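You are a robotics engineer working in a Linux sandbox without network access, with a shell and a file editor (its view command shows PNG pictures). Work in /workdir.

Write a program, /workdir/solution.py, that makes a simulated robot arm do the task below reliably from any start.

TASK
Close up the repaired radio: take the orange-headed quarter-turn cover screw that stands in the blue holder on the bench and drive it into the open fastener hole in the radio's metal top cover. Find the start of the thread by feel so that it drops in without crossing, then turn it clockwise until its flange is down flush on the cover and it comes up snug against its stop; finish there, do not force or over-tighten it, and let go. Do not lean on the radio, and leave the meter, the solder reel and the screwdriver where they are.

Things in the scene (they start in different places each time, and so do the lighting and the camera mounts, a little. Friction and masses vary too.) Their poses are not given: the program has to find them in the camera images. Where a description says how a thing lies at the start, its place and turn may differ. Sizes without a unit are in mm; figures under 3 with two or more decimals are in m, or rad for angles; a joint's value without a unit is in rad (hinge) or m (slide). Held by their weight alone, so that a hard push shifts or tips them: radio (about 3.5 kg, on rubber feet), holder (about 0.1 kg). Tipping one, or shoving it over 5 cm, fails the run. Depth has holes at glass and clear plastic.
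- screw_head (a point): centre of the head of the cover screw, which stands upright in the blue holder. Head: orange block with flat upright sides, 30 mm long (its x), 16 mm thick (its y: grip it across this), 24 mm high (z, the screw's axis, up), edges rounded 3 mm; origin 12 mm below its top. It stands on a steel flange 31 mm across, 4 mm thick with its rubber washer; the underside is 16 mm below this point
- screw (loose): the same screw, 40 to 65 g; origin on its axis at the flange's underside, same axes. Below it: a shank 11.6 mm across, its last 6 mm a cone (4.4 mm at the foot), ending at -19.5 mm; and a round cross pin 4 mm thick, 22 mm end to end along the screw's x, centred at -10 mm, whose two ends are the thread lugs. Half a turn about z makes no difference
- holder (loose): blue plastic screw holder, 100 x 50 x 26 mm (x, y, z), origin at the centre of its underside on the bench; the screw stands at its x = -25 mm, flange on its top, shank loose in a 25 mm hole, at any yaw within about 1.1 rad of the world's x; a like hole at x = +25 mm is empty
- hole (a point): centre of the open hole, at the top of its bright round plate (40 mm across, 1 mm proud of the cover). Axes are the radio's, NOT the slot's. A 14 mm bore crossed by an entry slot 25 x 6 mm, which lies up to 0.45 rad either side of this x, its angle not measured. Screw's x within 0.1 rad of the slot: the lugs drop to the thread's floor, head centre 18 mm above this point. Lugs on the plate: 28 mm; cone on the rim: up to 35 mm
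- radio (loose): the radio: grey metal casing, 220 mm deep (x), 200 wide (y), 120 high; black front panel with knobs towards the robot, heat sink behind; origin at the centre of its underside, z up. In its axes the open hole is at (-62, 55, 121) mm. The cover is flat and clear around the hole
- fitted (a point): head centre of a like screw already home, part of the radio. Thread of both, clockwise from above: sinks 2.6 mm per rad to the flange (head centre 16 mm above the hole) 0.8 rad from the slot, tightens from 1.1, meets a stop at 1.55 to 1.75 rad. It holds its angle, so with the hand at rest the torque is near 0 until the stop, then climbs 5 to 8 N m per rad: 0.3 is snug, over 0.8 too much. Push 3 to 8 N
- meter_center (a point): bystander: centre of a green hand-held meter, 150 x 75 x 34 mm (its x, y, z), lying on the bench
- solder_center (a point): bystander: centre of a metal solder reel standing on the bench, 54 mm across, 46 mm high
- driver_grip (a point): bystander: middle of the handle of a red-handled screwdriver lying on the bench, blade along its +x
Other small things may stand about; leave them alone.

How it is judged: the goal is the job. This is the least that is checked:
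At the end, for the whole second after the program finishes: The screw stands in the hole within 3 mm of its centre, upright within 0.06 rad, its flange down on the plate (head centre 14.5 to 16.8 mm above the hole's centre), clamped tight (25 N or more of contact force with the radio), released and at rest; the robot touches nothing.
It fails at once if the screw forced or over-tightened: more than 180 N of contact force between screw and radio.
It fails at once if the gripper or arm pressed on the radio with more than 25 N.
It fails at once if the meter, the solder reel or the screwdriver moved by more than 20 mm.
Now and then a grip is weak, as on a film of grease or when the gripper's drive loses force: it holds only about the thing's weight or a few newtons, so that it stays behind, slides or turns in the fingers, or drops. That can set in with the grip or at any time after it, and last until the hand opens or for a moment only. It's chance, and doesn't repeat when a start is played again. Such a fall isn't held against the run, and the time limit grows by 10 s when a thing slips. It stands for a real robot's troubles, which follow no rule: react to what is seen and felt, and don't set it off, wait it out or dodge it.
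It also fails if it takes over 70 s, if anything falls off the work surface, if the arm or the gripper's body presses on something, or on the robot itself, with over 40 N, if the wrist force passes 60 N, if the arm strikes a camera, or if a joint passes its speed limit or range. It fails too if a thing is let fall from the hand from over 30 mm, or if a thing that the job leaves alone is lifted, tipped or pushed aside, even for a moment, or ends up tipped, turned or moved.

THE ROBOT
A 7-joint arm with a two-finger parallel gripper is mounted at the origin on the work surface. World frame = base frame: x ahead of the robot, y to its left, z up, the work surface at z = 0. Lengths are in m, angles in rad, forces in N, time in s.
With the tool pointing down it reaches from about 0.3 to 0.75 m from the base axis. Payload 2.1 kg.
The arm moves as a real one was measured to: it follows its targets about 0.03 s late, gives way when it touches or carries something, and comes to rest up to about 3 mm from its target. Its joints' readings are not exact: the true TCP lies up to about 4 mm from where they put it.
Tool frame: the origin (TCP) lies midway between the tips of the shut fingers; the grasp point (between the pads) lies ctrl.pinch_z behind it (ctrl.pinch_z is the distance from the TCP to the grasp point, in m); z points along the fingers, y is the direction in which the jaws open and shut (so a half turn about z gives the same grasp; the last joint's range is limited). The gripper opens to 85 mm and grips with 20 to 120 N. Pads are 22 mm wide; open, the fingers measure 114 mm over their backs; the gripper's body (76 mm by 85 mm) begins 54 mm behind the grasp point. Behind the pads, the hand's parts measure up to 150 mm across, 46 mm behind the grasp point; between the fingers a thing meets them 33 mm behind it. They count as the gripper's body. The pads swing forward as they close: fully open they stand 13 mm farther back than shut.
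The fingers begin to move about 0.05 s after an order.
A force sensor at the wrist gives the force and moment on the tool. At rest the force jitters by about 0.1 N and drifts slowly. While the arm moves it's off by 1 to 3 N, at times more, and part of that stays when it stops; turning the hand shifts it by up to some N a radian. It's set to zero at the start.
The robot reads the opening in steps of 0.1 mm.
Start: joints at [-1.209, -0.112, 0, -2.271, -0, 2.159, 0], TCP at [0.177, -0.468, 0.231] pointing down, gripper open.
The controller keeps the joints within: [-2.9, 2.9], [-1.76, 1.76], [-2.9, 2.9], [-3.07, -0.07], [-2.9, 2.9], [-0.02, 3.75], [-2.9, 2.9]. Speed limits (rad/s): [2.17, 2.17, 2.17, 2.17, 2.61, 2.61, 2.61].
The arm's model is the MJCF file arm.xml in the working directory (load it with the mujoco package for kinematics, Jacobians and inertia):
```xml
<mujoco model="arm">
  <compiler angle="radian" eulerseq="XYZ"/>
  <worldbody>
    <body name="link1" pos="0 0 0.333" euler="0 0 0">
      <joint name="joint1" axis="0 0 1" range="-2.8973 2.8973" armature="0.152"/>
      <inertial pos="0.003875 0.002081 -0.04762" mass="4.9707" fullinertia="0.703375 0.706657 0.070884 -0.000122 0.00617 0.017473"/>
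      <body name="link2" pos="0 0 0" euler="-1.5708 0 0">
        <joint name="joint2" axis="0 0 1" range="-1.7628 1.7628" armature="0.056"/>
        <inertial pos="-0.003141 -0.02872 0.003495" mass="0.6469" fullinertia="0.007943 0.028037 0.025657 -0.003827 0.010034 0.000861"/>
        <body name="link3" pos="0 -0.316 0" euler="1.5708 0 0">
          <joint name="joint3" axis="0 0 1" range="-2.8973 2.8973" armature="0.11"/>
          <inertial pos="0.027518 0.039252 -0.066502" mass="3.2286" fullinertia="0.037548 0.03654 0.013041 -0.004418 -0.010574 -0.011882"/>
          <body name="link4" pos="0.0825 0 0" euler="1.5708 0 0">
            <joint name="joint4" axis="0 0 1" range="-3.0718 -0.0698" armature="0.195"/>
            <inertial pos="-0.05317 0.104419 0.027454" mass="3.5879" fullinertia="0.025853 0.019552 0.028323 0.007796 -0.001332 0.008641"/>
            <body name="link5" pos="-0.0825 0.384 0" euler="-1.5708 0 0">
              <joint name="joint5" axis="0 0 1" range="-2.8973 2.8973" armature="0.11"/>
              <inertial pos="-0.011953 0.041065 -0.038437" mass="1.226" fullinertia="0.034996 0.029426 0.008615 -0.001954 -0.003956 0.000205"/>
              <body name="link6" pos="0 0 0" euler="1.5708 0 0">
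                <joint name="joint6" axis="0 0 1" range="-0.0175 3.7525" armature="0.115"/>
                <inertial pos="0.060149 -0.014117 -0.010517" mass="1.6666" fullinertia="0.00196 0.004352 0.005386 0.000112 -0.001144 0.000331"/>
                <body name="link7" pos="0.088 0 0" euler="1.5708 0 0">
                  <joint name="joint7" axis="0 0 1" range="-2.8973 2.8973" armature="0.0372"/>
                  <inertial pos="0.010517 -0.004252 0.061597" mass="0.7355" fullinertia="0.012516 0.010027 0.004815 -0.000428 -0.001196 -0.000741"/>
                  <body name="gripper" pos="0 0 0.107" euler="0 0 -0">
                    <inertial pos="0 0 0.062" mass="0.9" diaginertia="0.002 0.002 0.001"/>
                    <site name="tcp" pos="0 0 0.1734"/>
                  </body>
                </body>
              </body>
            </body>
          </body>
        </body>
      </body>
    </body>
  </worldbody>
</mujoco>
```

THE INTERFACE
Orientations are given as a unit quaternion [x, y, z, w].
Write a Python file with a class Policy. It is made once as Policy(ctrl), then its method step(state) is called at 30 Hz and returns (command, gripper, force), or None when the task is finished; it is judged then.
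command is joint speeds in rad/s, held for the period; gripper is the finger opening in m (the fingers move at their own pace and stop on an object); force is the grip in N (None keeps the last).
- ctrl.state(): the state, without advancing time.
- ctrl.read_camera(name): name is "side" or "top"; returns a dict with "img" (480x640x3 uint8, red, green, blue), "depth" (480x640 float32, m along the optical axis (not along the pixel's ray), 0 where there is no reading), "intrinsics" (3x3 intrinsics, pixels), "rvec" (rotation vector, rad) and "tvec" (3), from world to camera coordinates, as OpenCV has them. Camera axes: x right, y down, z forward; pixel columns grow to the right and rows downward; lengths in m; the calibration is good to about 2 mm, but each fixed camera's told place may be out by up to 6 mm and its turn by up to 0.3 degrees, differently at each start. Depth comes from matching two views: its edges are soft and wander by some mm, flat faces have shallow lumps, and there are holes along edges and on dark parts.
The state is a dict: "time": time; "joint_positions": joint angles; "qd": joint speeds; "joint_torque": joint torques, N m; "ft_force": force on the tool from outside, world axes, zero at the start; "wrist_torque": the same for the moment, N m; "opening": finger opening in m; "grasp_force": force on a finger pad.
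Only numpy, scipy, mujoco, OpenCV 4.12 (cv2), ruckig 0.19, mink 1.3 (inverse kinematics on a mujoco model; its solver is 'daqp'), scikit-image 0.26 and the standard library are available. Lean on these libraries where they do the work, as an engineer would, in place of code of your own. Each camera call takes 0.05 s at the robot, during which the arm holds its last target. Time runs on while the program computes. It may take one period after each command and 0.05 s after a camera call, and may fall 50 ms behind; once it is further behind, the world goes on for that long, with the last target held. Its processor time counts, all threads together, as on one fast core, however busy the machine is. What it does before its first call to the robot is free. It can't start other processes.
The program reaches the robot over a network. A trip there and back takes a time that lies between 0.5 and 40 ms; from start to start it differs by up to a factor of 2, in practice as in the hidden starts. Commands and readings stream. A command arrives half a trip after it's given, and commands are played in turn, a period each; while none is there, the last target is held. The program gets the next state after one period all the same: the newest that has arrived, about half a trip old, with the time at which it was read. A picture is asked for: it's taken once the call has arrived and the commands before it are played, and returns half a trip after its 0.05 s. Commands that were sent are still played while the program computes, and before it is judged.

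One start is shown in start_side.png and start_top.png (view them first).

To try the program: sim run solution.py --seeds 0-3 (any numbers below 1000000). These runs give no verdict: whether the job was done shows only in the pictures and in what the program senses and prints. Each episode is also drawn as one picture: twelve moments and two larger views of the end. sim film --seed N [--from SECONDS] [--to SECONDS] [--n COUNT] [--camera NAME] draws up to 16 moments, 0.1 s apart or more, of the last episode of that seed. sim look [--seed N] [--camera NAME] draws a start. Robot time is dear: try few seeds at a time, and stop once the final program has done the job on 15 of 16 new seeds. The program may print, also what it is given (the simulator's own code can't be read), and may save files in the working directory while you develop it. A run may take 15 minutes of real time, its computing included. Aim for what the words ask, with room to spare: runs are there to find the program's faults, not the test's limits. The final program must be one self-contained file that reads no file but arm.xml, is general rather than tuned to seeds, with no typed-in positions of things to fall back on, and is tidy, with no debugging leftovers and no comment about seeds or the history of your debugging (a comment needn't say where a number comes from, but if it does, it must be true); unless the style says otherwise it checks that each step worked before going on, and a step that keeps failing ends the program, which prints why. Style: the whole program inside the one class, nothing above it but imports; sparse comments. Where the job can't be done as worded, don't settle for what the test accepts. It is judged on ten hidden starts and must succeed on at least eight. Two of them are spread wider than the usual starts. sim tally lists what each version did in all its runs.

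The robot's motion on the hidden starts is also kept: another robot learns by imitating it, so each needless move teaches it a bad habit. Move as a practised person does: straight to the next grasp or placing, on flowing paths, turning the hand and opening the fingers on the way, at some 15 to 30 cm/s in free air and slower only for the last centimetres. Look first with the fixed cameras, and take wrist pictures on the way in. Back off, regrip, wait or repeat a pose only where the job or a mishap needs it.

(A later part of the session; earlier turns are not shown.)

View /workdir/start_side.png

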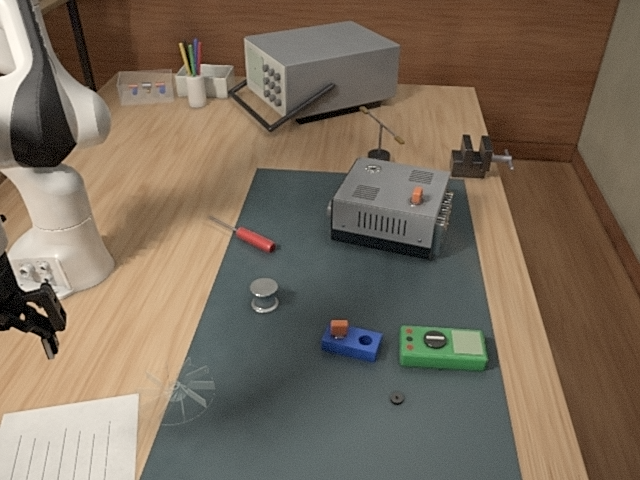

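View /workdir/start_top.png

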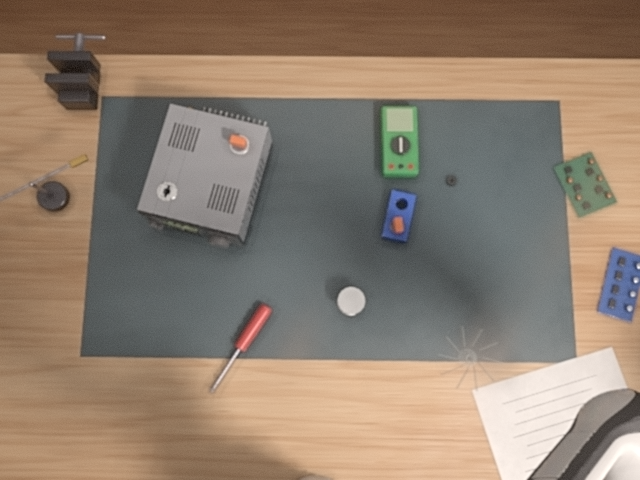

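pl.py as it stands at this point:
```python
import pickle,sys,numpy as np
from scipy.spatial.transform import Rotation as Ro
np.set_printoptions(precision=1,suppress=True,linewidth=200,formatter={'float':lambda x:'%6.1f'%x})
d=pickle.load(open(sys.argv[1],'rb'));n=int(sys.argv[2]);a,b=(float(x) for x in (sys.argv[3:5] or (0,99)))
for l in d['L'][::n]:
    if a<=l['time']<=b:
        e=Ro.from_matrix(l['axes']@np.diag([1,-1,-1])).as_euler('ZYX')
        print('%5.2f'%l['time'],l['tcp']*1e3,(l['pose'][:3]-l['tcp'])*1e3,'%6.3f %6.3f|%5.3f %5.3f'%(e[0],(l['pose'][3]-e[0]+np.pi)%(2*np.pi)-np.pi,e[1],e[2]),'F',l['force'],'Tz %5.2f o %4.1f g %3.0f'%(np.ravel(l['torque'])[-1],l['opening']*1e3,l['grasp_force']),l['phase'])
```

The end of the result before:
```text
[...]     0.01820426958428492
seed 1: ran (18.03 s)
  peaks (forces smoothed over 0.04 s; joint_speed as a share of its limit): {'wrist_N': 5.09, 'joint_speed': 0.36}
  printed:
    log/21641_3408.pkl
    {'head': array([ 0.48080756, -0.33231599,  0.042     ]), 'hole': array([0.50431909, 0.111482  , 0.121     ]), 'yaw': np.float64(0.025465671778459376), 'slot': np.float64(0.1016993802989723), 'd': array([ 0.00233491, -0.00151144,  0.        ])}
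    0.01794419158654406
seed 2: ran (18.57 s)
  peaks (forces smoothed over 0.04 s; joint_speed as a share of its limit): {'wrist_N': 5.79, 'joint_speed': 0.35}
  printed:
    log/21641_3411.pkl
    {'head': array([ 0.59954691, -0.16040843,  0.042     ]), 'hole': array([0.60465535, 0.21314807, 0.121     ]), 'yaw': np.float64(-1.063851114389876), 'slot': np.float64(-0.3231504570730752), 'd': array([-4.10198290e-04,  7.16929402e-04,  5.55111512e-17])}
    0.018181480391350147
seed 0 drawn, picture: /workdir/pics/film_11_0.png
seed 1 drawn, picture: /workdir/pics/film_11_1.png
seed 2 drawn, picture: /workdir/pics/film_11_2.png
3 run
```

```bash
cd /workdir; python pl.py log/21641_3407.pkl 3 0 99; python pl.py log/21641_3411.pkl 3 7 16
```

View /workdir/pics/film_11_0.png

```text
 0.00 [ 176.7 -467.0  230.6] [   0.0    0.0   -0.0] -1.209  0.000|0.001 -0.000 F [   0.0    0.0    0.0] Tz -0.01 o 85.3 g   0 reach
 0.26 [ 176.7 -467.0  230.6] [   0.9    0.6   -0.1] -1.209  0.002|0.001 -0.000 F [  -0.0    0.1   -0.1] Tz  0.01 o 84.9 g   0 reach
 0.36 [ 176.9 -466.9  230.6] [   4.4    3.4   -0.7] -1.209  0.009|0.001 -0.000 F [  -0.7   -0.2    0.2] Tz -0.01 o 72.0 g   0 reach
 0.46 [ 180.0 -465.3  230.2] [   9.9    8.2   -1.6] -1.202  0.019|0.002 -0.000 F [  -1.2   -0.8    0.4] Tz  0.00 o 57.7 g   0 reach
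 0.56 [ 188.7 -459.5  228.4] [  15.1   12.9   -2.0] -1.181  0.026|0.004 -0.001 F [  -1.9    0.3   -1.1] Tz -0.01 o 45.3 g   0 reach
 0.66 [ 203.0 -448.8  226.2] [  19.1   16.2   -2.9] -1.150  0.033|0.004 -0.001 F [  -1.7   -0.1    0.2] Tz -0.02 o 45.0 g   0 reach
 0.76 [ 222.0 -434.1  223.5] [  21.1   17.3   -3.9] -1.112  0.036|0.004 -0.002 F [  -3.6   -2.1    1.6] Tz -0.01 o 45.0 g   0 reach
 0.86 [ 243.7 -417.4  219.9] [  20.9   16.9   -4.3] -1.069  0.036|0.004 -0.003 F [   0.4   -2.1   -0.1] Tz -0.00 o 45.0 g   0 reach
 0.96 [ 265.5 -400.7  215.6] [  20.5   16.5   -4.2] -1.026  0.036|0.003 -0.003 F [  -1.7   -1.1   -0.6] Tz  0.01 o 45.0 g   0 reach
 1.06 [ 286.4 -384.2  211.8] [  21.0   16.3   -4.9] -0.983  0.036|0.002 -0.003 F [  -0.7    1.1   -0.1] Tz -0.00 o 45.0 g   0 reach
 1.16 [ 307.2 -367.5  208.2] [  21.6   15.7   -6.1] -0.940  0.036|0.001 -0.003 F [  -0.0    0.3    0.1] Tz  0.01 o 45.0 g   0 reach
 1.26 [ 328.5 -351.0  203.2] [  21.6   15.4   -6.2] -0.897  0.036|0.001 -0.003 F [  -1.1    0.1   -0.0] Tz  0.00 o 45.0 g   0 reach
 1.36 [ 349.6 -334.6  197.1] [  21.9   15.1   -5.5] -0.854  0.036|0.000 -0.003 F [  -0.7    2.7   -1.7] Tz  0.01 o 45.0 g   0 reach
 1.46 [ 370.8 -318.6  191.6] [  21.8   15.2   -6.0] -0.812  0.036|-0.000 -0.002 F [  -0.5   -0.4   -1.1] Tz -0.00 o 45.0 g   0 reach
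 1.56 [ 392.1 -302.4  186.1] [  21.7   15.0   -7.0] -0.769  0.036|-0.000 -0.001 F [  -1.8    0.8    0.5] Tz  0.00 o 45.0 g   0 reach
 1.66 [ 413.2 -286.1  179.6] [  21.6   14.6   -7.5] -0.727  0.036|-0.000 0.000 F [  -0.0   -0.0    1.1] Tz  0.00 o 45.0 g   0 reach
 1.76 [ 434.2 -269.9  172.4] [  21.4   14.2   -8.1] -0.686  0.036|-0.000 0.002 F [  -1.0    0.8   -1.3] Tz -0.02 o 45.0 g   0 reach
 1.86 [ 455.0 -254.1  164.6] [  21.3   14.0   -9.1] -0.644  0.036|-0.000 0.003 F [   0.7   -1.5   -0.3] Tz -0.01 o 45.0 g   0 reach
 1.96 [ 475.4 -238.5  156.0] [  21.1   13.8  -10.4] -0.603  0.036|-0.000 0.003 F [   0.7   -1.5   -0.1] Tz -0.00 o 45.0 g   0 reach
 2.06 [ 495.6 -223.1  146.1] [  20.7   13.3  -12.0] -0.562  0.035|-0.000 0.003 F [  -0.3    0.1    0.4] Tz  0.01 o 45.0 g   0 reach
 2.16 [ 515.2 -208.1  134.7] [  20.0   12.6  -14.4] -0.523  0.033|-0.000 0.003 F [  -1.7    0.3   -0.4] Tz -0.01 o 45.0 g   0 reach
 2.26 [ 534.0 -193.7  121.1] [  18.4   11.3  -17.8] -0.485  0.030|0.000 0.003 F [   0.3    0.9    1.7] Tz -0.00 o 45.0 g   0 reach
 2.36 [ 551.2 -180.5  104.5] [  14.2    7.9  -21.5] -0.451  0.022|0.001 0.003 F [  -1.1    0.9    0.2] Tz  0.00 o 45.0 g   0 reach
 2.46 [ 564.9 -170.0   83.9] [   7.0    2.3  -21.3] -0.426  0.010|0.002 0.003 F [   0.0    1.1   -0.3] Tz  0.02 o 45.0 g   0 reach
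 2.56 [ 572.1 -164.9   61.5] [   1.4   -1.5  -14.2] -0.415  0.002|0.004 0.002 F [   0.3    1.1    0.0] Tz  0.02 o 45.0 g   0 reach
 2.66 [ 573.4 -165.2   43.8] [   0.3   -1.1   -5.2] -0.413  0.000|0.003 0.002 F [  -0.4    0.2   -1.8] Tz  0.00 o 45.0 g   0 reach
 2.76 [ 573.4 -166.4   35.8] [   0.3    0.1   -0.4] -0.413  0.000|0.001 0.002 F [  -0.3    0.5   -1.9] Tz  0.00 o 45.0 g   0 reach
 2.86 [ 573.5 -166.4   34.8] [   0.2    0.2    0.2] -0.413  0.000|0.000 0.002 F [  -1.0   -0.1    0.2] Tz  0.01 o 45.0 g   0 reach
 2.96 [ 573.9 -166.6   35.1] [  -0.2    0.3   -0.1] -0.413  0.000|-0.000 0.002 F [  -0.3    0.2   -0.0] Tz  0.01 o 45.0 g   0 settle
 3.06 [ 573.9 -166.6   35.0] [  -0.2    0.3   -0.0] -0.413  0.000|-0.000 0.002 F [  -0.5    0.0   -0.3] Tz  0.01 o 45.0 g   0 settle
 3.16 [ 573.9 -166.6   35.1] [  -0.2    0.3   -0.1] -0.413  0.000|-0.000 0.002 F [  -0.5    0.0   -0.5] Tz  0.00 o 45.0 g   0 settle
 3.26 [ 573.9 -166.6   35.1] [  -0.2    0.3   -0.1] -0.413  0.000|-0.000 0.002 F [  -0.4    0.2   -0.1] Tz  0.01 o 45.0 g   0 settle
 3.36 [ 573.9 -166.6   35.1] [  -0.2    0.3   -0.1] -0.413  0.000|-0.000 0.002 F [  -0.5    0.0   -0.2] Tz -0.01 o 45.0 g   0 close
 3.46 [ 573.9 -166.6   35.0] [  -0.2    0.3   -0.0] -0.413  0.000|-0.000 0.002 F [  -0.5    0.2   -0.1] Tz  0.01 o 35.4 g   0 close
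 3.56 [ 573.9 -166.6   35.1] [  -0.2    0.3   -0.1] -0.413  0.000|-0.000 0.002 F [  -0.5   -0.9    0.1] Tz -0.01 o 20.4 g   0 close
 3.66 [ 574.2 -166.7   35.4] [  -0.5    0.4   -0.4] -0.413  0.000|-0.001 0.002 F [  -0.6   -0.5   -1.0] Tz  0.01 o 14.7 g  59 close
 3.76 [ 574.1 -166.7   35.3] [  -0.4    0.4   -0.3] -0.413  0.000|-0.001 0.002 F [  -0.6   -0.3   -0.2] Tz -0.00 o 14.7 g  59 close
 3.86 [ 574.1 -166.7   35.3] [  -0.4    0.4   -0.3] -0.413  0.000|-0.001 0.002 F [  -0.6   -0.4    0.0] Tz  0.02 o 14.7 g  59 close
 3.96 [ 574.1 -166.7   35.3] [  -0.4    0.4   -0.3] -0.413  0.000|-0.001 0.002 F [  -0.4   -0.4    0.1] Tz  0.02 o 14.7 g  59 close
 4.06 [ 574.1 -166.7   35.3] [  -0.4    0.4   -0.3] -0.413  0.000|-0.001 0.002 F [  -0.5   -0.2    0.1] Tz  0.01 o 14.7 g  59 close
 4.16 [ 574.1 -166.7   35.3] [  -0.4    0.4   -0.3] -0.413  0.000|-0.001 0.002 F [  -0.6   -0.7    0.0] Tz  0.00 o 14.7 g  59 close
 4.35 [ 574.1 -166.7   35.3] [  -0.4    0.4    0.2] -0.413  0.000|-0.001 0.002 F [  -0.5   -0.4    0.2] Tz  0.00 o 14.7 g  59 carry
 4.45 [ 574.1 -166.7   35.3] [  -0.4    0.4    3.4] -0.413  0.000|-0.001 0.002 F [  -0.7   -0.1   -0.2] Tz  0.02 o 14.7 g  59 carry
 4.55 [ 574.5 -166.8   36.2] [  -0.8    0.6   11.3] -0.413  0.000|-0.002 0.002 F [  -0.1    0.6   -2.0] Tz  0.01 o 14.7 g  59 carry
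 4.65 [ 575.2 -167.4   43.0] [  -1.5    1.4   20.3] -0.413  0.001|-0.004 0.001 F [   0.1    0.0   -3.0] Tz  0.00 o 14.7 g  59 carry
 4.75 [ 575.5 -168.1   59.5] [  -1.8    3.2   26.1] -0.413  0.002|-0.006 -0.002 F [  -1.0   -1.7   -1.2] Tz  0.00 o 14.7 g  59 carry
 4.85 [ 575.7 -167.3   83.4] [  -1.8    5.7   28.4] -0.413  0.006|-0.007 -0.003 F [  -0.1   -1.7   -2.3] Tz  0.01 o 14.7 g  59 carry
 4.95 [ 575.7 -164.2  111.0] [  -1.5    9.9   27.7] -0.409  0.010|-0.008 -0.002 F [   0.3   -0.6   -0.8] Tz -0.01 o 14.7 g  59 carry
 5.05 [ 575.8 -157.1  138.9] [  -1.1   15.6   24.6] -0.401  0.015|-0.007 -0.002 F [  -0.7   -1.8   -1.1] Tz -0.01 o 14.7 g  59 carry
 5.15 [ 576.2 -144.2  164.2] [  -0.8   21.3   19.7] -0.384  0.018|-0.006 -0.001 F [  -3.5   -2.2   -2.1] Tz  0.00 o 14.7 g  59 carry
 5.25 [ 576.8 -124.8  185.1] [  -0.5   25.2   13.8] -0.362  0.021|-0.005 -0.000 F [  -0.7   -4.0    1.2] Tz -0.01 o 14.7 g  59 carry
 5.35 [ 577.6 -100.4  200.1] [  -0.3   26.5    8.9] -0.336  0.023|-0.004 -0.001 F [  -0.2   -0.6    1.6] Tz -0.01 o 14.7 g  59 carry
 5.45 [ 578.5  -73.5  209.5] [  -0.1   26.4    6.4] -0.308  0.024|-0.004 -0.001 F [  -1.3   -0.2    0.4] Tz -0.00 o 14.7 g  59 carry
 5.55 [ 579.5  -46.7  215.4] [  -0.0   26.8    5.2] -0.279  0.024|-0.003 -0.001 F [  -0.8    0.5    1.7] Tz  0.00 o 14.7 g  59 carry
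 5.65 [ 580.4  -19.6  219.7] [   0.1   27.2    3.7] -0.249  0.024|-0.003 -0.001 F [  -1.8   -0.3    0.7] Tz -0.00 o 14.7 g  59 carry
 5.75 [ 581.3    8.0  222.8] [   0.3   27.1    2.1] -0.220  0.024|-0.003 -0.000 F [   0.2   -1.5    0.1] Tz -0.01 o 14.7 g  59 carry
 5.85 [ 581.4   35.9  224.9] [   1.3   26.9    0.1] -0.190  0.025|-0.004 0.000 F [  -0.5   -1.0   -0.7] Tz  0.00 o 14.7 g  59 carry
 5.95 [ 581.9   63.7  225.3] [   1.9   26.7   -1.7] -0.161  0.025|-0.004 0.002 F [   1.1   -0.3    1.0] Tz -0.00 o 14.7 g  59 carry
 6.05 [ 583.0   91.5  223.6] [   1.9   26.4   -2.7] -0.131  0.025|-0.003 0.004 F [  -0.6   -0.2   -0.0] Tz -0.00 o 14.7 g  59 carry
 6.15 [ 584.0  118.9  220.5] [   2.0   26.1   -4.4] -0.102  0.025|-0.002 0.004 F [  -1.4    0.1    0.5] Tz -0.00 o 14.7 g  59 carry
 6.25 [ 584.3  146.0  216.2] [   2.6   25.0   -8.3] -0.072  0.024|0.000 0.004 F [  -2.2   -1.0    0.5] Tz -0.01 o 14.7 g  59 carry
 6.35 [ 584.8  172.2  209.0] [   3.0   19.3  -14.5] -0.045  0.018|0.002 0.003 F [  -1.7   -0.3    1.7] Tz -0.00 o 14.7 g  59 carry
 6.45 [ 585.6  194.1  196.0] [   2.6    7.1  -18.1] -0.023  0.007|0.003 0.002 F [  -1.1    2.1    0.3] Tz  0.02 o 14.7 g  59 carry
 6.55 [ 586.4  205.2  177.5] [   1.9   -2.1  -12.0] -0.014 -0.000|0.005 0.001 F [  -2.8    0.7   -1.4] Tz  0.02 o 14.7 g  59 carry
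 6.65 [ 588.1  204.6  161.8] [   0.1   -1.4   -2.3] -0.015  0.001|0.004 0.001 F [   0.3   -0.3   -2.8] Tz  0.01 o 14.7 g  59 carry
 6.75 [ 589.0  202.0  156.3] [  -0.7    1.1    1.6] -0.018  0.004|0.002 0.001 F [  -0.8   -1.0   -1.4] Tz  0.01 o 14.7 g  59 carry
 6.85 [ 589.0  202.7  156.8] [  -0.8    0.4    1.0] -0.016  0.002|0.001 0.002 F [  -0.4   -0.1   -0.2] Tz  0.00 o 14.7 g  59 hover
 6.95 [ 588.9  203.2  157.1] [  -0.7   -0.1    0.7] -0.016  0.002|0.000 0.002 F [  -1.1    0.4   -0.3] Tz  0.02 o 14.7 g  59 hover
 7.05 [ 588.9  203.2  157.1] [  -0.7   -0.1    0.7] -0.016  0.002|0.000 0.002 F [  -0.9   -0.4   -0.5] Tz  0.02 o 14.7 g  59 hover
 7.15 [ 588.9  203.2  157.1] [  -0.7   -0.1    0.7] -0.016  0.002|0.000 0.002 F [  -1.0   -0.1   -0.6] Tz -0.00 o 14.7 g  59 hover
 7.25 [ 588.9  203.2  157.1] [  -0.7   -0.1    0.7] -0.016  0.002|0.000 0.002 F [  -1.1    0.2   -0.8] Tz  0.03 o 14.7 g  59 hover
 7.53 [ 588.9  203.2  157.1] [  -0.7   -0.1   -0.3] -0.016  0.002|0.000 0.002 F [   0.3   -0.2    0.1] Tz -0.03 o 14.7 g  59 down
 7.63 [ 588.7  203.2  156.9] [  -0.5   -0.0   -1.0] -0.016  0.002|0.001 0.002 F [   0.4   -0.1    0.3] Tz -0.02 o 14.7 g  59 down
 7.73 [ 588.1  203.0  156.2] [   0.1    0.1   -1.3] -0.015  0.001|0.002 0.001 F [   0.2    0.3    0.2] Tz -0.02 o 14.7 g  59 down
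 7.83 [ 588.1  203.0  155.3] [   0.2    0.1   -1.4] -0.015  0.001|0.002 0.001 F [   0.3   -0.1    0.4] Tz -0.01 o 14.7 g  59 down
 7.93 [ 588.1  203.1  154.1] [   0.1    0.0   -1.1] -0.015  0.001|0.002 0.002 F [   0.6    0.3    0.2] Tz -0.01 o 14.7 g  59 down
 8.03 [ 588.1  203.1  153.2] [   0.1    0.0   -1.2] -0.015  0.001|0.002 0.002 F [   0.2   -0.6    0.1] Tz -0.02 o 14.7 g  59 down
 8.13 [ 588.1  203.1  152.3] [   0.1   -0.0   -1.3] -0.015  0.001|0.002 0.002 F [   0.4   -0.4   -0.0] Tz -0.02 o 14.7 g  59 down
 8.23 [ 588.1  203.2  151.4] [   0.2   -0.0   -1.2] -0.015  0.001|0.002 0.002 F [   0.3   -0.3    0.7] Tz -0.00 o 14.7 g  59 down
 8.33 [ 588.1  203.2  150.4] [   0.1   -0.1   -1.2] -0.015  0.001|0.002 0.002 F [   0.3   -1.2    0.6] Tz -0.01 o 14.7 g  59 down
 8.43 [ 588.1  203.2  149.5] [   0.1   -0.1   -1.2] -0.015  0.001|0.002 0.002 F [  -0.2   -0.7    0.4] Tz  0.00 o 14.7 g  59 down
 8.53 [ 588.1  203.2  148.6] [   0.2   -0.1   -1.2] -0.014  0.000|0.002 0.002 F [   0.3   -0.0    0.2] Tz -0.03 o 14.7 g  59 down
 8.63 [ 588.1  203.2  147.7] [   0.2   -0.1   -1.3] -0.014  0.000|0.002 0.002 F [   0.4   -0.9   -0.3] Tz -0.02 o 14.7 g  59 down
 8.73 [ 588.1  203.3  146.7] [   0.2   -0.1   -1.3] -0.014  0.000|0.002 0.002 F [   0.8   -0.3    0.5] Tz -0.02 o 14.7 g  59 down
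 8.83 [ 588.1  203.3  145.7] [   0.2   -0.1   -1.2] -0.014  0.000|0.002 0.002 F [   0.1   -0.3   -0.0] Tz -0.01 o 14.7 g  59 down
 8.93 [ 588.1  203.3  144.7] [   0.2   -0.2   -1.3] -0.014  0.000|0.002 0.002 F [  -0.4   -0.3    0.3] Tz -0.01 o 14.7 g  59 down
 9.03 [ 588.1  203.3  143.8] [   0.2   -0.2   -1.2] -0.014  0.000|0.002 0.002 F [   0.1   -0.8    0.8] Tz -0.02 o 14.7 g  59 down
 9.13 [ 588.1  203.3  142.8] [   0.2   -0.2   -1.2] -0.014  0.000|0.002 0.002 F [   0.1   -0.5    0.4] Tz -0.01 o 14.7 g  59 down
 9.23 [ 588.1  203.3  141.9] [   0.2   -0.2   -1.3] -0.014  0.000|0.002 0.002 F [  -0.0   -0.4    0.2] Tz -0.01 o 14.7 g  59 down
 9.33 [ 588.1  203.3  141.0] [   0.2   -0.2   -1.2] -0.014  0.000|0.002 0.002 F [   0.5   -0.3    0.2] Tz -0.01 o 14.7 g  59 down
 9.43 [ 588.0  203.3  140.0] [   0.2   -0.2   -1.2] -0.014  0.000|0.002 0.002 F [   0.3   -0.4    0.4] Tz -0.02 o 14.7 g  59 down
 9.53 [ 588.0  203.4  139.1] [   0.2   -0.2   -1.3] -0.014  0.000|0.002 0.002 F [   0.7   -0.6   -0.2] Tz -0.02 o 14.7 g  59 down
 9.63 [ 588.0  203.4  138.2] [   0.2   -0.2   -1.3] -0.014  0.000|0.002 0.002 F [   0.6   -0.6    0.3] Tz -0.03 o 14.7 g  59 down
 9.73 [ 588.0  203.3  137.2] [   0.2   -0.2   -1.2] -0.014  0.000|0.002 0.002 F [   0.2   -0.7    0.1] Tz -0.02 o 14.7 g  59 down
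 9.83 [ 588.1  203.2  136.3] [   0.2   -0.1   -1.2] -0.014  0.000|0.002 0.002 F [   0.3   -0.8    0.7] Tz -0.01 o 14.7 g  59 down
 9.93 [ 588.1  203.2  135.4] [   0.2   -0.0   -1.3] -0.014  0.000|0.002 0.002 F [  -0.2   -0.6    0.4] Tz -0.03 o 14.7 g  59 down
10.03 [ 588.1  203.2  134.4] [   0.2   -0.1   -1.3] -0.014  0.000|0.002 0.002 F [   0.2   -0.1   -0.1] Tz -0.02 o 14.7 g  59 down
10.13 [ 588.1  203.2  133.4] [   0.1   -0.1   -1.3] -0.014  0.000|0.002 0.002 F [   0.7   -0.3   -0.1] Tz -0.02 o 14.7 g  59 down
10.23 [ 588.2  203.3  132.8] [   0.0   -0.1   -1.3] -0.014  0.000|0.002 0.002 F [  -0.2   -0.3    2.0] Tz -0.04 o 14.7 g  59 down
10.33 [ 588.3  203.3  132.8] [  -0.0   -0.2   -1.9] -0.014  0.000|0.001 0.002 F [   0.2   -0.5    2.1] Tz -0.02 o 14.7 g  59 down
10.43 [ 588.3  203.3  132.7] [  -0.0   -0.2   -2.2] -0.014  0.000|0.001 0.002 F [  -0.1   -0.7    3.1] Tz -0.02 o 14.7 g  60 down
10.53 [ 588.3  203.3  132.6] [  -0.0   -0.2   -2.4] -0.014  0.000|0.001 0.002 F [  -0.1   -0.5    3.6] Tz -0.02 o 14.7 g  60 down
10.63 [ 588.3  203.3  132.6] [  -0.0   -0.2   -2.6] -0.014  0.000|0.001 0.002 F [  -0.3   -0.7    4.4] Tz -0.02 o 14.7 g  60 down
10.73 [ 588.3  203.3  132.5] [  -0.0   -0.2   -2.7] -0.014  0.000|0.001 0.002 F [  -0.5   -0.6    4.1] Tz -0.03 o 14.7 g  60 down
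10.83 [ 588.3  203.3  132.5] [  -0.1   -0.2   -2.8] -0.014  0.000|0.001 0.002 F [  -0.5   -0.6    4.7] Tz -0.02 o 14.7 g  60 down
10.93 [ 588.3  203.3  132.5] [  -0.1   -0.2   -2.8] -0.014  0.000|0.001 0.002 F [  -0.4   -0.7    4.7] Tz -0.03 o 14.7 g  60 down
11.03 [ 588.3  203.3  132.5] [  -0.1   -0.2   -2.8] -0.014  0.000|0.001 0.002 F [  -0.6   -0.6    4.9] Tz -0.02 o 14.7 g  60 down
11.13 [ 588.3  203.3  132.5] [  -0.1   -0.2   -2.9] -0.014  0.000|0.001 0.002 F [  -0.4   -0.9    4.8] Tz -0.04 o 14.7 g  60 down
11.23 [ 588.3  203.3  132.5] [  -0.1   -0.2   -2.9] -0.014  0.000|0.001 0.002 F [  -0.4   -0.3    4.8] Tz -0.03 o 14.7 g  60 down
11.33 [ 588.3  203.3  132.5] [  -0.1   -0.2   -2.9] -0.014  0.000|0.001 0.002 F [  -0.6   -0.5    4.9] Tz -0.03 o 14.7 g  60 down
11.43 [ 588.3  203.3  132.5] [  -0.1   -0.2   -2.8] -0.014  0.000|0.001 0.002 F [  -0.5   -0.2    5.0] Tz -0.01 o 14.7 g  60 down
11.53 [ 588.3  203.3  132.5] [  -0.1   -0.1   -2.9] -0.019 -0.075|0.001 0.002 F [  -0.8   -0.2    4.8] Tz  0.08 o 14.7 g  60 turn
11.63 [ 588.7  203.3  132.4] [  -0.5   -0.2   -2.8] -0.101 -0.073|-0.000 0.002 F [  -0.3   -0.6    6.0] Tz -0.03 o 14.7 g  60 turn
11.73 [ 588.9  203.1  132.2] [  -0.6   -0.0   -2.7] -0.180 -0.074|-0.000 0.003 F [   1.2   -1.3    4.4] Tz -0.02 o 14.7 g  60 turn
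11.83 [ 589.0  202.7  132.1] [  -0.7    0.4   -2.7] -0.260 -0.074|0.000 0.002 F [  -0.3   -0.8    3.8] Tz -0.02 o 14.7 g  60 turn
< truncated lines 116-140 >
...6    5.1] Tz  0.11 o 14.7 g  60 turn
14.43 [ 588.2  203.1  130.7] [  -0.3   -0.2   -1.3] -1.637 -0.025|0.001 -0.001 F [  -1.8   -0.8    4.1] Tz  0.15 o 14.7 g  60 turn
14.53 [ 588.2  203.1  130.7] [  -0.3   -0.2   -1.2] -1.661 -0.026|0.001 -0.001 F [  -1.4   -0.3    5.3] Tz  0.19 o 14.7 g  60 turn
14.63 [ 588.1  203.2  130.7] [  -0.3   -0.2   -1.2] -1.686 -0.027|0.001 -0.001 F [  -1.7   -1.0    4.5] Tz  0.27 o 14.7 g  60 turn
14.73 [ 588.1  203.2  130.7] [  -0.3   -0.2   -1.3] -1.710 -0.027|0.001 -0.001 F [  -1.8   -0.6    4.9] Tz  0.34 o 14.7 g  60 turn
14.83 [ 588.1  203.2  130.7] [  -0.2   -0.2   -1.3] -1.733 -0.005|0.001 -0.001 F [  -2.0   -0.8    4.7] Tz  0.36 o 14.7 g  60 rest
14.93 [ 588.0  203.2  130.7] [  -0.2   -0.2   -1.3] -1.734 -0.004|0.001 -0.001 F [  -1.4   -0.9    4.8] Tz  0.37 o 14.7 g  60 rest
15.03 [ 588.0  203.2  130.7] [  -0.2   -0.2   -1.3] -1.734 -0.004|0.001 -0.001 F [  -1.3   -1.0    4.9] Tz  0.37 o 14.7 g  60 rest
15.13 [ 588.0  203.2  130.7] [  -0.2   -0.2   -1.3] -1.734 -0.004|0.001 -0.001 F [  -1.3   -0.8    5.0] Tz  0.37 o 14.7 g  60 rest
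15.23 [ 588.0  203.2  130.7] [  -0.2   -0.2   -1.3] -1.734 -0.004|0.001 -0.001 F [  -1.3   -1.3    4.8] Tz  0.37 o 14.7 g  60 rest
15.33 [ 588.0  203.2  130.7] [  -0.2   -0.2   -1.3] -1.734 -0.004|0.001 -0.001 F [  -1.3   -0.8    4.9] Tz  0.38 o 14.7 g  60 rest
15.43 [ 588.0  203.2  130.7] [  -0.2   -0.2   -1.3] -1.734 -0.004|0.001 -0.001 F [  -1.5   -0.7    4.9] Tz  0.37 o 14.7 g  60 open
15.53 [ 588.0  202.8  130.0] [  -0.2    0.1   -0.6] -1.737  0.000|0.001 -0.001 F [   1.0   -0.6    0.4] Tz -0.05 o 24.3 g   0 open
15.63 [ 588.3  202.5  129.7] [  -0.5    0.4   -0.2] -1.738  0.001|0.001 -0.000 F [   1.8   -0.4    0.7] Tz -0.02 o 39.1 g   0 open
15.73 [ 588.2  202.7  129.7] [  -0.4    0.2   -0.2] -1.738  0.000|0.001 -0.000 F [   1.8   -0.1    0.9] Tz -0.02 o 45.0 g   0 open
15.83 [ 588.2  202.8  129.7] [  -0.4    0.1   -0.2] -1.738  0.000|0.001 -0.000 F [   1.6    0.0    0.7] Tz -0.03 o 45.0 g   0 open
15.93 [ 588.2  202.8  129.7] [  -0.4    0.1   -0.2] -1.738  0.000|0.001 -0.000 F [   1.8   -0.0    0.8] Tz -0.03 o 45.0 g   0 open
16.03 [ 588.2  202.8  129.7] [  -0.4    0.2    0.2] -1.738  0.000|0.001 -0.000 F [   1.6   -0.2    0.9] Tz -0.03 o 45.0 g   0 open
16.13 [ 588.2  202.8  129.7] [  -0.4    0.1    3.5] -1.738  0.000|0.001 -0.000 F [   1.3   -0.1    0.6] Tz -0.02 o 45.0 g   0 open
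16.23 [ 589.0  203.0  131.0] [  -1.2   -0.1   10.6] -1.738  0.000|0.002 0.002 F [   1.4   -0.1   -0.6] Tz -0.03 o 45.0 g   0 open
16.33 [ 589.9  203.0  138.0] [  -2.1   -0.1   16.0] -1.738  0.001|0.003 0.005 F [   1.8   -0.2   -0.6] Tz -0.02 o 45.0 g   0 open
16.43 [ 589.9  202.8  152.0] [  -2.1    0.1   15.4] -1.740  0.003|0.002 0.006 F [   0.1   -2.1    0.5] Tz -0.03 o 45.0 g   0 open
16.53 [ 589.5  202.9  167.9] [  -1.7    0.0   11.3] -1.740  0.002|0.002 0.006 F [   0.7    0.8    2.0] Tz -0.02 o 45.0 g   0 open
16.63 [ 589.1  202.9  180.3] [  -1.3    0.1    6.4] -1.740  0.003|0.002 0.005 F [   1.5    0.2    1.2] Tz -0.01 o 45.0 g   0 open
16.73 [ 589.0  202.8  187.6] [  -1.2    0.1    1.6] -1.740  0.003|0.002 0.004 F [   1.4    0.7    1.8] Tz -0.02 o 45.0 g   0 open
16.83 [ 589.0  202.8  189.7] [  -1.2    0.2   -0.3] -1.740  0.002|0.001 0.003 F [   1.6   -0.0    0.8] Tz -0.03 o 45.0 g   0 open
 7.03 [ 605.3  213.3  157.2] [  -0.6   -0.2    0.6] -0.325  0.002|0.001 0.002 F [   0.1    0.1   -0.6] Tz -0.01 o 15.8 g  56 hover
 7.12 [ 605.3  213.3  157.2] [  -0.6   -0.2    0.6] -0.325  0.002|0.001 0.002 F [   0.1   -0.0   -0.3] Tz  0.01 o 15.8 g  56 hover
 7.22 [ 605.3  213.3  157.2] [  -0.6   -0.2    0.6] -0.325  0.002|0.001 0.002 F [  -0.3    0.1   -0.4] Tz -0.00 o 15.8 g  56 hover
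 7.33 [ 605.3  213.3  157.2] [  -0.6   -0.2    0.6] -0.325  0.002|0.001 0.002 F [  -0.3    0.0   -0.4] Tz  0.01 o 15.8 g  56 hover
 7.58 [ 605.3  213.3  157.2] [  -0.6   -0.2   -0.4] -0.325  0.002|0.001 0.002 F [   0.3    0.2    0.1] Tz -0.04 o 15.8 g  56 down
 7.68 [ 605.0  213.2  156.8] [  -0.3   -0.1   -1.0] -0.325  0.001|0.002 0.001 F [   0.3   -0.6   -0.0] Tz -0.01 o 15.8 g  56 down
 7.78 [ 604.4  213.1  156.0] [   0.3    0.1   -1.3] -0.325  0.001|0.003 0.001 F [  -0.5    0.0   -0.3] Tz -0.01 o 15.8 g  56 down
 7.88 [ 604.4  213.2  154.9] [   0.2   -0.0   -1.3] -0.325  0.001|0.002 0.001 F [  -0.1   -0.6   -0.1] Tz  0.00 o 15.8 g  56 down
 7.98 [ 604.5  213.2  153.7] [   0.2   -0.1   -1.0] -0.324  0.001|0.003 0.001 F [   0.2   -0.1    0.1] Tz -0.01 o 15.8 g  56 down
 8.08 [ 604.5  213.2  152.7] [   0.2   -0.1   -1.0] -0.324  0.001|0.003 0.001 F [   0.1    0.3    0.4] Tz -0.01 o 15.8 g  56 down
 8.18 [ 604.4  213.3  151.9] [   0.2   -0.1   -1.1] -0.324  0.001|0.003 0.001 F [   0.3   -0.5    0.2] Tz -0.02 o 15.8 g  56 down
 8.28 [ 604.4  213.3  151.0] [   0.2   -0.1   -1.2] -0.324  0.001|0.003 0.001 F [   0.1   -0.0    0.0] Tz -0.01 o 15.8 g  56 down
 8.38 [ 604.4  213.3  149.9] [   0.2   -0.2   -1.1] -0.324  0.001|0.003 0.001 F [   0.2   -0.2    0.1] Tz -0.02 o 15.8 g  56 down
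 8.48 [ 604.4  213.3  148.9] [   0.2   -0.2   -1.1] -0.324  0.000|0.003 0.001 F [   0.9   -0.4   -0.1] Tz -0.01 o 15.8 g  56 down
 8.58 [ 604.4  213.4  147.9] [   0.2   -0.2   -1.2] -0.323  0.000|0.003 0.001 F [   0.4   -0.3   -0.6] Tz -0.00 o 15.8 g  56 down
 8.68 [ 604.4  213.4  146.8] [   0.3   -0.2   -1.2] -0.323  0.000|0.003 0.001 F [   0.5   -0.1    0.0] Tz -0.01 o 15.8 g  56 down
 8.78 [ 604.2  213.3  145.8] [   0.5   -0.1   -1.2] -0.323  0.000|0.003 0.001 F [  -0.2   -0.6    0.0] Tz -0.01 o 15.8 g  56 down
 8.88 [ 603.9  213.1  145.1] [   0.7    0.0   -1.3] -0.323  0.000|0.004 0.000 F [  -0.5   -0.8    0.8] Tz -0.01 o 15.8 g  56 down
 8.98 [ 603.7  212.9  144.5] [   0.9    0.2   -1.5] -0.323  0.000|0.004 -0.000 F [  -0.8   -0.9    1.4] Tz -0.01 o 15.8 g  56 down
 9.08 [ 603.5  212.7  143.6] [   1.2    0.5   -1.5] -0.323  0.000|0.005 -0.001 F [  -0.7   -0.8    0.2] Tz -0.01 o 15.8 g  56 down
 9.18 [ 603.4  212.7  142.1] [   1.3    0.5   -0.9] -0.323  0.000|0.005 -0.001 F [  -1.0   -1.3    0.2] Tz -0.01 o 15.8 g  56 down
 9.28 [ 603.4  212.4  141.5] [   1.2    0.7   -1.1] -0.324  0.000|0.005 -0.002 F [  -1.1   -1.8    0.7] Tz -0.01 o 15.8 g  56 down
 9.38 [ 603.5  212.1  141.1] [   1.1    0.9   -1.5] -0.324  0.001|0.004 -0.002 F [  -1.4   -1.8    1.3] Tz -0.03 o 15.8 g  56 down
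 9.48 [ 603.5  211.9  140.0] [   1.0    1.0   -1.3] -0.324  0.001|0.004 -0.002 F [  -1.1   -1.5    0.4] Tz -0.02 o 15.8 g  56 down
 9.58 [ 603.5  211.9  138.6] [   0.9    1.0   -0.9] -0.324  0.001|0.004 -0.002 F [  -0.7   -1.8    0.2] Tz -0.04 o 15.8 g  56 down
 9.68 [ 603.5  211.9  137.7] [   1.0    0.9   -0.9] -0.324  0.000|0.004 -0.002 F [  -0.5   -1.5    0.5] Tz -0.02 o 15.8 g  56 down
 9.78 [ 603.5  211.9  137.0] [   1.0    0.9   -1.1] -0.324  0.000|0.004 -0.001 F [  -1.0   -1.4    0.3] Tz -0.02 o 15.8 g  56 down
 9.88 [ 603.5  212.0  136.0] [   1.0    0.8   -1.1] -0.324  0.000|0.004 -0.001 F [  -1.0   -0.8    0.5] Tz -0.02 o 15.8 g  56 down
 9.98 [ 603.4  212.0  135.6] [   0.9    0.8   -1.4] -0.324  0.000|0.004 -0.001 F [  -1.3   -1.6    1.2] Tz -0.03 o 15.8 g  56 down
10.08 [ 603.0  211.7  134.7] [   1.3    1.0   -1.4] -0.324  0.000|0.005 -0.002 F [  -1.2   -0.6    0.1] Tz -0.01 o 15.0 g  60 down
10.18 [ 602.9  211.8  133.2] [   1.3    0.8   -0.9] -0.324  0.000|0.005 -0.002 F [  -1.7   -1.3    0.1] Tz  0.00 o 15.0 g  60 down
10.28 [ 603.0  211.9  132.7] [   1.1    0.7   -1.0] -0.324  0.000|0.005 -0.002 F [  -2.3   -1.0    2.7] Tz -0.02 o 15.0 g  60 down
10.38 [ 602.9  211.9  132.7] [   1.0    0.7   -1.4] -0.324  0.000|0.005 -0.002 F [  -2.3   -0.6    3.0] Tz -0.01 o 15.0 g  60 down
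10.48 [ 602.9  211.9  132.7] [   0.9    0.6   -1.7] -0.324  0.000|0.005 -0.002 F [  -2.3   -1.2    3.3] Tz -0.02 o 15.0 g  60 down
10.58 [ 602.9  211.9  132.6] [   0.7    0.5   -1.9] -0.324  0.000|0.005 -0.002 F [  -2.1   -1.5    4.1] Tz -0.02 o 15.0 g  60 down
10.68 [ 602.9  211.9  132.5] [   0.6    0.5   -1.9] -0.324  0.000|0.005 -0.001 F [  -2.7   -1.1    4.5] Tz -0.03 o 15.0 g  61 down
10.78 [ 602.9  211.9  132.5] [   0.4    0.4   -1.9] -0.324  0.000|0.005 -0.001 F [  -2.5   -1.0    5.1] Tz -0.01 o 15.0 g  61 down
10.88 [ 602.9  211.9  132.5] [   0.3    0.3   -1.9] -0.324  0.000|0.005 -0.001 F [  -2.7   -1.4    5.1] Tz -0.01 o 15.0 g  61 down
10.98 [ 602.8  211.9  132.5] [   0.2    0.2   -1.9] -0.324  0.000|0.004 -0.001 F [  -2.1   -1.1    5.0] Tz -0.01 o 15.0 g  61 down
11.08 [ 602.8  211.9  132.5] [   0.1    0.1   -1.8] -0.324  0.000|0.004 -0.001 F [  -1.9   -1.4    5.1] Tz -0.02 o 15.0 g  61 down
11.18 [ 602.8  211.9  132.5] [   0.0    0.1   -1.9] -0.324  0.000|0.004 -0.001 F [  -1.6   -1.4    5.0] Tz -0.03 o 15.0 g  61 down
11.28 [ 602.8  211.9  132.5] [  -0.0    0.0   -1.9] -0.324  0.000|0.004 -0.001 F [  -1.7   -1.1    5.2] Tz -0.01 o 15.0 g  61 down
11.38 [ 602.8  211.9  132.5] [  -0.1   -0.0   -1.9] -0.324  0.000|0.004 -0.001 F [  -1.5   -1.4    4.8] Tz -0.02 o 15.0 g  61 down
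11.48 [ 602.8  211.9  132.5] [  -0.1   -0.0   -1.9] -0.324  0.000|0.003 -0.000 F [  -1.5   -1.2    5.0] Tz -0.01 o 15.0 g  61 down
11.58 [ 602.8  211.8  132.5] [  -0.2   -0.0   -2.0] -0.338 -0.065|0.003 -0.000 F [  -1.1    0.1    3.7] Tz  0.08 o 15.0 g  61 turn
11.68 [ 602.9  212.1  132.4] [  -0.4   -0.3   -2.1] -0.423 -0.060|0.003 0.001 F [  -2.0    0.7    4.2] Tz  0.00 o 15.0 g  61 turn
11.78 [ 603.0  212.2  132.3] [  -0.4   -0.3   -2.0] -0.502 -0.061|0.003 0.001 F [  -0.8    0.3    4.9] Tz -0.02 o 15.0 g  61 turn
11.88 [ 603.0  212.2  132.2] [  -0.5   -0.4   -2.0] -0.582 -0.061|0.002 0.001 F [  -0.4    0.2    3.5] Tz -0.02 o 15.0 g  60 turn
11.98 [ 603.1  212.4  132.0] [  -0.6   -0.6   -2.0] -0.662 -0.061|0.002 0.002 F [  -0.8    1.7    4.2] Tz -0.03 o 15.0 g  61 turn
12.08 [ 603.0  212.5  131.9] [  -0.5   -0.6   -2.3] -0.742 -0.061|0.002 0.002 F [   0.1    2.0    2.9] Tz  0.00 o 15.0 g  60 turn
12.18 [ 603.0  212.6  131.6] [  -0.4   -0.7   -2.5] -0.822 -0.061|0.003 0.002 F [   1.2    1.7    2.9] Tz  0.01 o 15.0 g  60 turn
12.28 [ 603.2  212.9  131.3] [  -0.6   -0.9   -2.6] -0.902 -0.061|0.003 0.003 F [   0.4    1.0    3.8] Tz -0.00 o 15.0 g  60 turn
12.38 [ 603.4  213.0  131.0] [  -0.8   -1.0   -2.6] -0.982 -0.061|0.003 0.003 F [   0.2    2.0    3.7] Tz  0.01 o 15.0 g  60 turn
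12.48 [ 603.5  213.2  130.9] [  -0.9   -1.1   -2.7] -1.062 -0.061|0.003 0.004 F [   1.2    0.6    3.2] Tz  0.02 o 15.0 g  60 turn
12.58 [ 603.7  213.4  130.7] [  -1.1   -1.3   -3.0] -1.142 -0.061|0.004 0.004 F [   1.0    1.2    2.8] Tz -0.01 o 15.0 g  61 turn
12.68 [ 604.0  213.5  130.6] [  -1.3   -1.4   -2.9] -1.222 -0.061|0.004 0.005 F [   1.1    2.0    4.9] Tz  0.01 o 15.0 g  61 turn
12.78 [ 604.2  213.6  130.6] [  -1.3   -1.3   -3.0] -1.302 -0.061|0.005 0.005 F [   2.5    3.1    4.2] Tz  0.01 o 15.0 g  61 turn
12.88 [ 604.4  213.8  130.6] [  -1.4   -1.2   -3.1] -1.382 -0.061|0.005 0.006 F [   2.0    3.1    4.5] Tz  0.03 o 15.0 g  61 turn
12.98 [ 604.7  213.9  130.6] [  -1.5   -1.2   -3.2] -1.462 -0.061|0.005 0.006 F [   2.4    0.8    4.2] Tz  0.03 o 15.0 g  61 turn
13.08 [ 605.0  214.0  130.5] [  -1.7   -1.1   -3.3] -1.542 -0.061|0.006 0.006 F [   2.4    2.0    4.1] Tz  0.06 o 15.0 g  61 turn
13.18 [ 605.4  214.0  130.5] [  -1.9   -1.0   -3.4] -1.621 -0.025|0.006 0.006 F [   2.9    0.8    3.6] Tz  0.02 o 15.0 g  62 turn
13.28 [ 605.6  214.1  130.5] [  -1.9   -1.0   -3.4] -1.651 -0.020|0.006 0.006 F [   2.4    1.7    4.8] Tz  0.07 o 15.0 g  62 turn
13.38 [ 605.8  214.1  130.5] [  -1.9   -0.9   -3.5] -1.677 -0.020|0.007 0.006 F [   1.9    0.4    4.8] Tz  0.09 o 15.0 g  62 turn
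13.48 [ 605.9  214.1  130.5] [  -2.0   -0.9   -3.4] -1.701 -0.020|0.007 0.006 F [   1.9    0.8    5.2] Tz  0.10 o 15.0 g  62 turn
13.58 [ 606.0  214.1  130.5] [  -2.0   -0.9   -3.5] -1.726 -0.020|0.007 0.006 F [   1.8    0.3    4.5] Tz  0.10 o 15.0 g  62 turn
13.68 [ 606.1  214.1  130.5] [  -2.0   -0.8   -3.4] -1.751 -0.020|0.007 0.006 F [   2.5    0.7    4.9] Tz  0.10 o 15.0 g  62 turn
13.78 [ 606.3  214.0  130.5] [  -2.0   -0.8   -3.4] -1.776 -0.020|0.007 0.006 F [   2.1    0.4    5.0] Tz  0.11 o 15.0 g  62 turn
13.88 [ 606.4  214.0  130.5] [  -2.1   -0.8   -3.4] -1.801 -0.020|0.007 0.006 F [   1.8    0.9    5.1] Tz  0.12 o 15.0 g  62 turn
13.98 [ 606.5  214.0  130.5] [  -2.1   -0.7   -3.4] -1.826 -0.020|0.007 0.006 F [   2.0    0.9    4.9] Tz  0.12 o 15.0 g  62 turn
14.08 [ 606.6  214.0  130.5] [  -2.2   -0.7   -3.4] -1.851 -0.020|0.007 0.006 F [   2.2    0.6    5.0] Tz  0.11 o 15.0 g  63 turn
14.18 [ 606.7  214.0  130.5] [  -2.1   -0.6   -3.4] -1.876 -0.020|0.007 0.006 F [   2.0    0.5    5.3] Tz  0.13 o 15.0 g  62 turn
14.28 [ 606.9  214.0  130.5] [  -2.2   -0.6   -3.4] -1.901 -0.020|0.008 0.006 F [   1.8    0.6    4.7] Tz  0.14 o 15.0 g  62 turn
14.38 [ 607.0  213.9  130.5] [  -2.2   -0.5   -3.4] -1.926 -0.020|0.008 0.006 F [   2.0    0.2    4.8] Tz  0.11 o 15.0 g  62 turn
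14.48 [ 607.0  213.9  130.5] [  -2.3   -0.5   -3.4] -1.951 -0.020|0.008 0.005 F [   1.4    0.1    5.4] Tz  0.11 o 15.0 g  63 turn
14.58 [ 607.1  213.9  130.5] [  -2.3   -0.5   -3.4] -1.976 -0.020|0.008 0.005 F [   1.4    1.1    5.2] Tz  0.10 o 15.0 g  63 turn
14.68 [ 607.2  213.9  130.5] [  -2.3   -0.4   -3.3] -2.001 -0.021|0.008 0.005 F [   2.0    0.2    5.1] Tz  0.14 o 15.0 g  63 turn
14.78 [ 607.3  213.8  130.5] [  -2.3   -0.4   -3.3] -2.025 -0.021|0.008 0.005 F [   1.3    0.5    5.1] Tz  0.17 o 15.0 g  63 turn
14.88 [ 607.4  213.8  130.5] [  -2.4   -0.3   -3.4] -2.050 -0.021|0.008 0.005 F [   1.7    0.3    4.8] Tz  0.22 o 15.0 g  64 turn
14.98 [ 607.5  213.7  130.5] [  -2.5   -0.3   -3.3] -2.074 -0.022|0.008 0.005 F [   1.3    0.1    5.2] Tz  0.26 o 15.0 g  65 turn
15.08 [ 607.6  213.7  130.5] [  -2.6   -0.2   -3.3] -2.099 -0.023|0.008 0.005 F [   1.6    0.4    5.1] Tz  0.33 o 15.0 g  66 turn
15.18 [ 607.7  213.6  130.5] [  -2.7   -0.2   -3.3] -2.123 -0.007|0.008 0.005 F [   1.9    0.5    4.8] Tz  0.38 o 15.0 g  67 rest
15.28 [ 607.7  213.6  130.5] [  -2.7   -0.2   -3.3] -2.127 -0.003|0.008 0.005 F [   1.9   -0.2    5.1] Tz  0.39 o 15.0 g  67 rest
15.38 [ 607.7  213.6  130.5] [  -2.7   -0.2   -3.3] -2.127 -0.003|0.008 0.005 F [   2.1   -0.1    4.8] Tz  0.37 o 15.0 g  67 rest
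15.48 [ 607.7  213.6  130.5] [  -2.7   -0.2   -3.3] -2.127 -0.003|0.008 0.005 F [   2.2   -0.4    5.1] Tz  0.36 o 15.0 g  67 rest
15.58 [ 607.7  213.6  130.5] [  -2.7   -0.2   -3.3] -2.127 -0.003|0.008 0.005 F [   2.2   -0.3    5.0] Tz  0.38 o 15.0 g  67 rest
15.68 [ 607.7  213.6  130.5] [  -2.7   -0.2   -3.3] -2.127 -0.003|0.008 0.005 F [   2.3   -0.3    5.0] Tz  0.37 o 15.0 g  67 rest
15.78 [ 607.7  213.6  130.5] [  -2.7   -0.2   -3.3] -2.127 -0.003|0.008 0.005 F [   2.2   -0.2    5.1] Tz  0.38 o 15.0 g  67 open
15.88 [ 607.1  213.5  129.6] [  -2.1   -0.1   -2.3] -2.129 -0.001|0.007 0.004 F [   0.8    0.1    1.7] Tz -0.01 o 22.0 g   0 open
15.98 [ 605.2  213.3  126.5] [  -0.2    0.2    0.7] -2.130 -0.000|0.002 -0.001 F [   0.5   -0.4   -0.1] Tz -0.03 o 36.9 g   0 open
```

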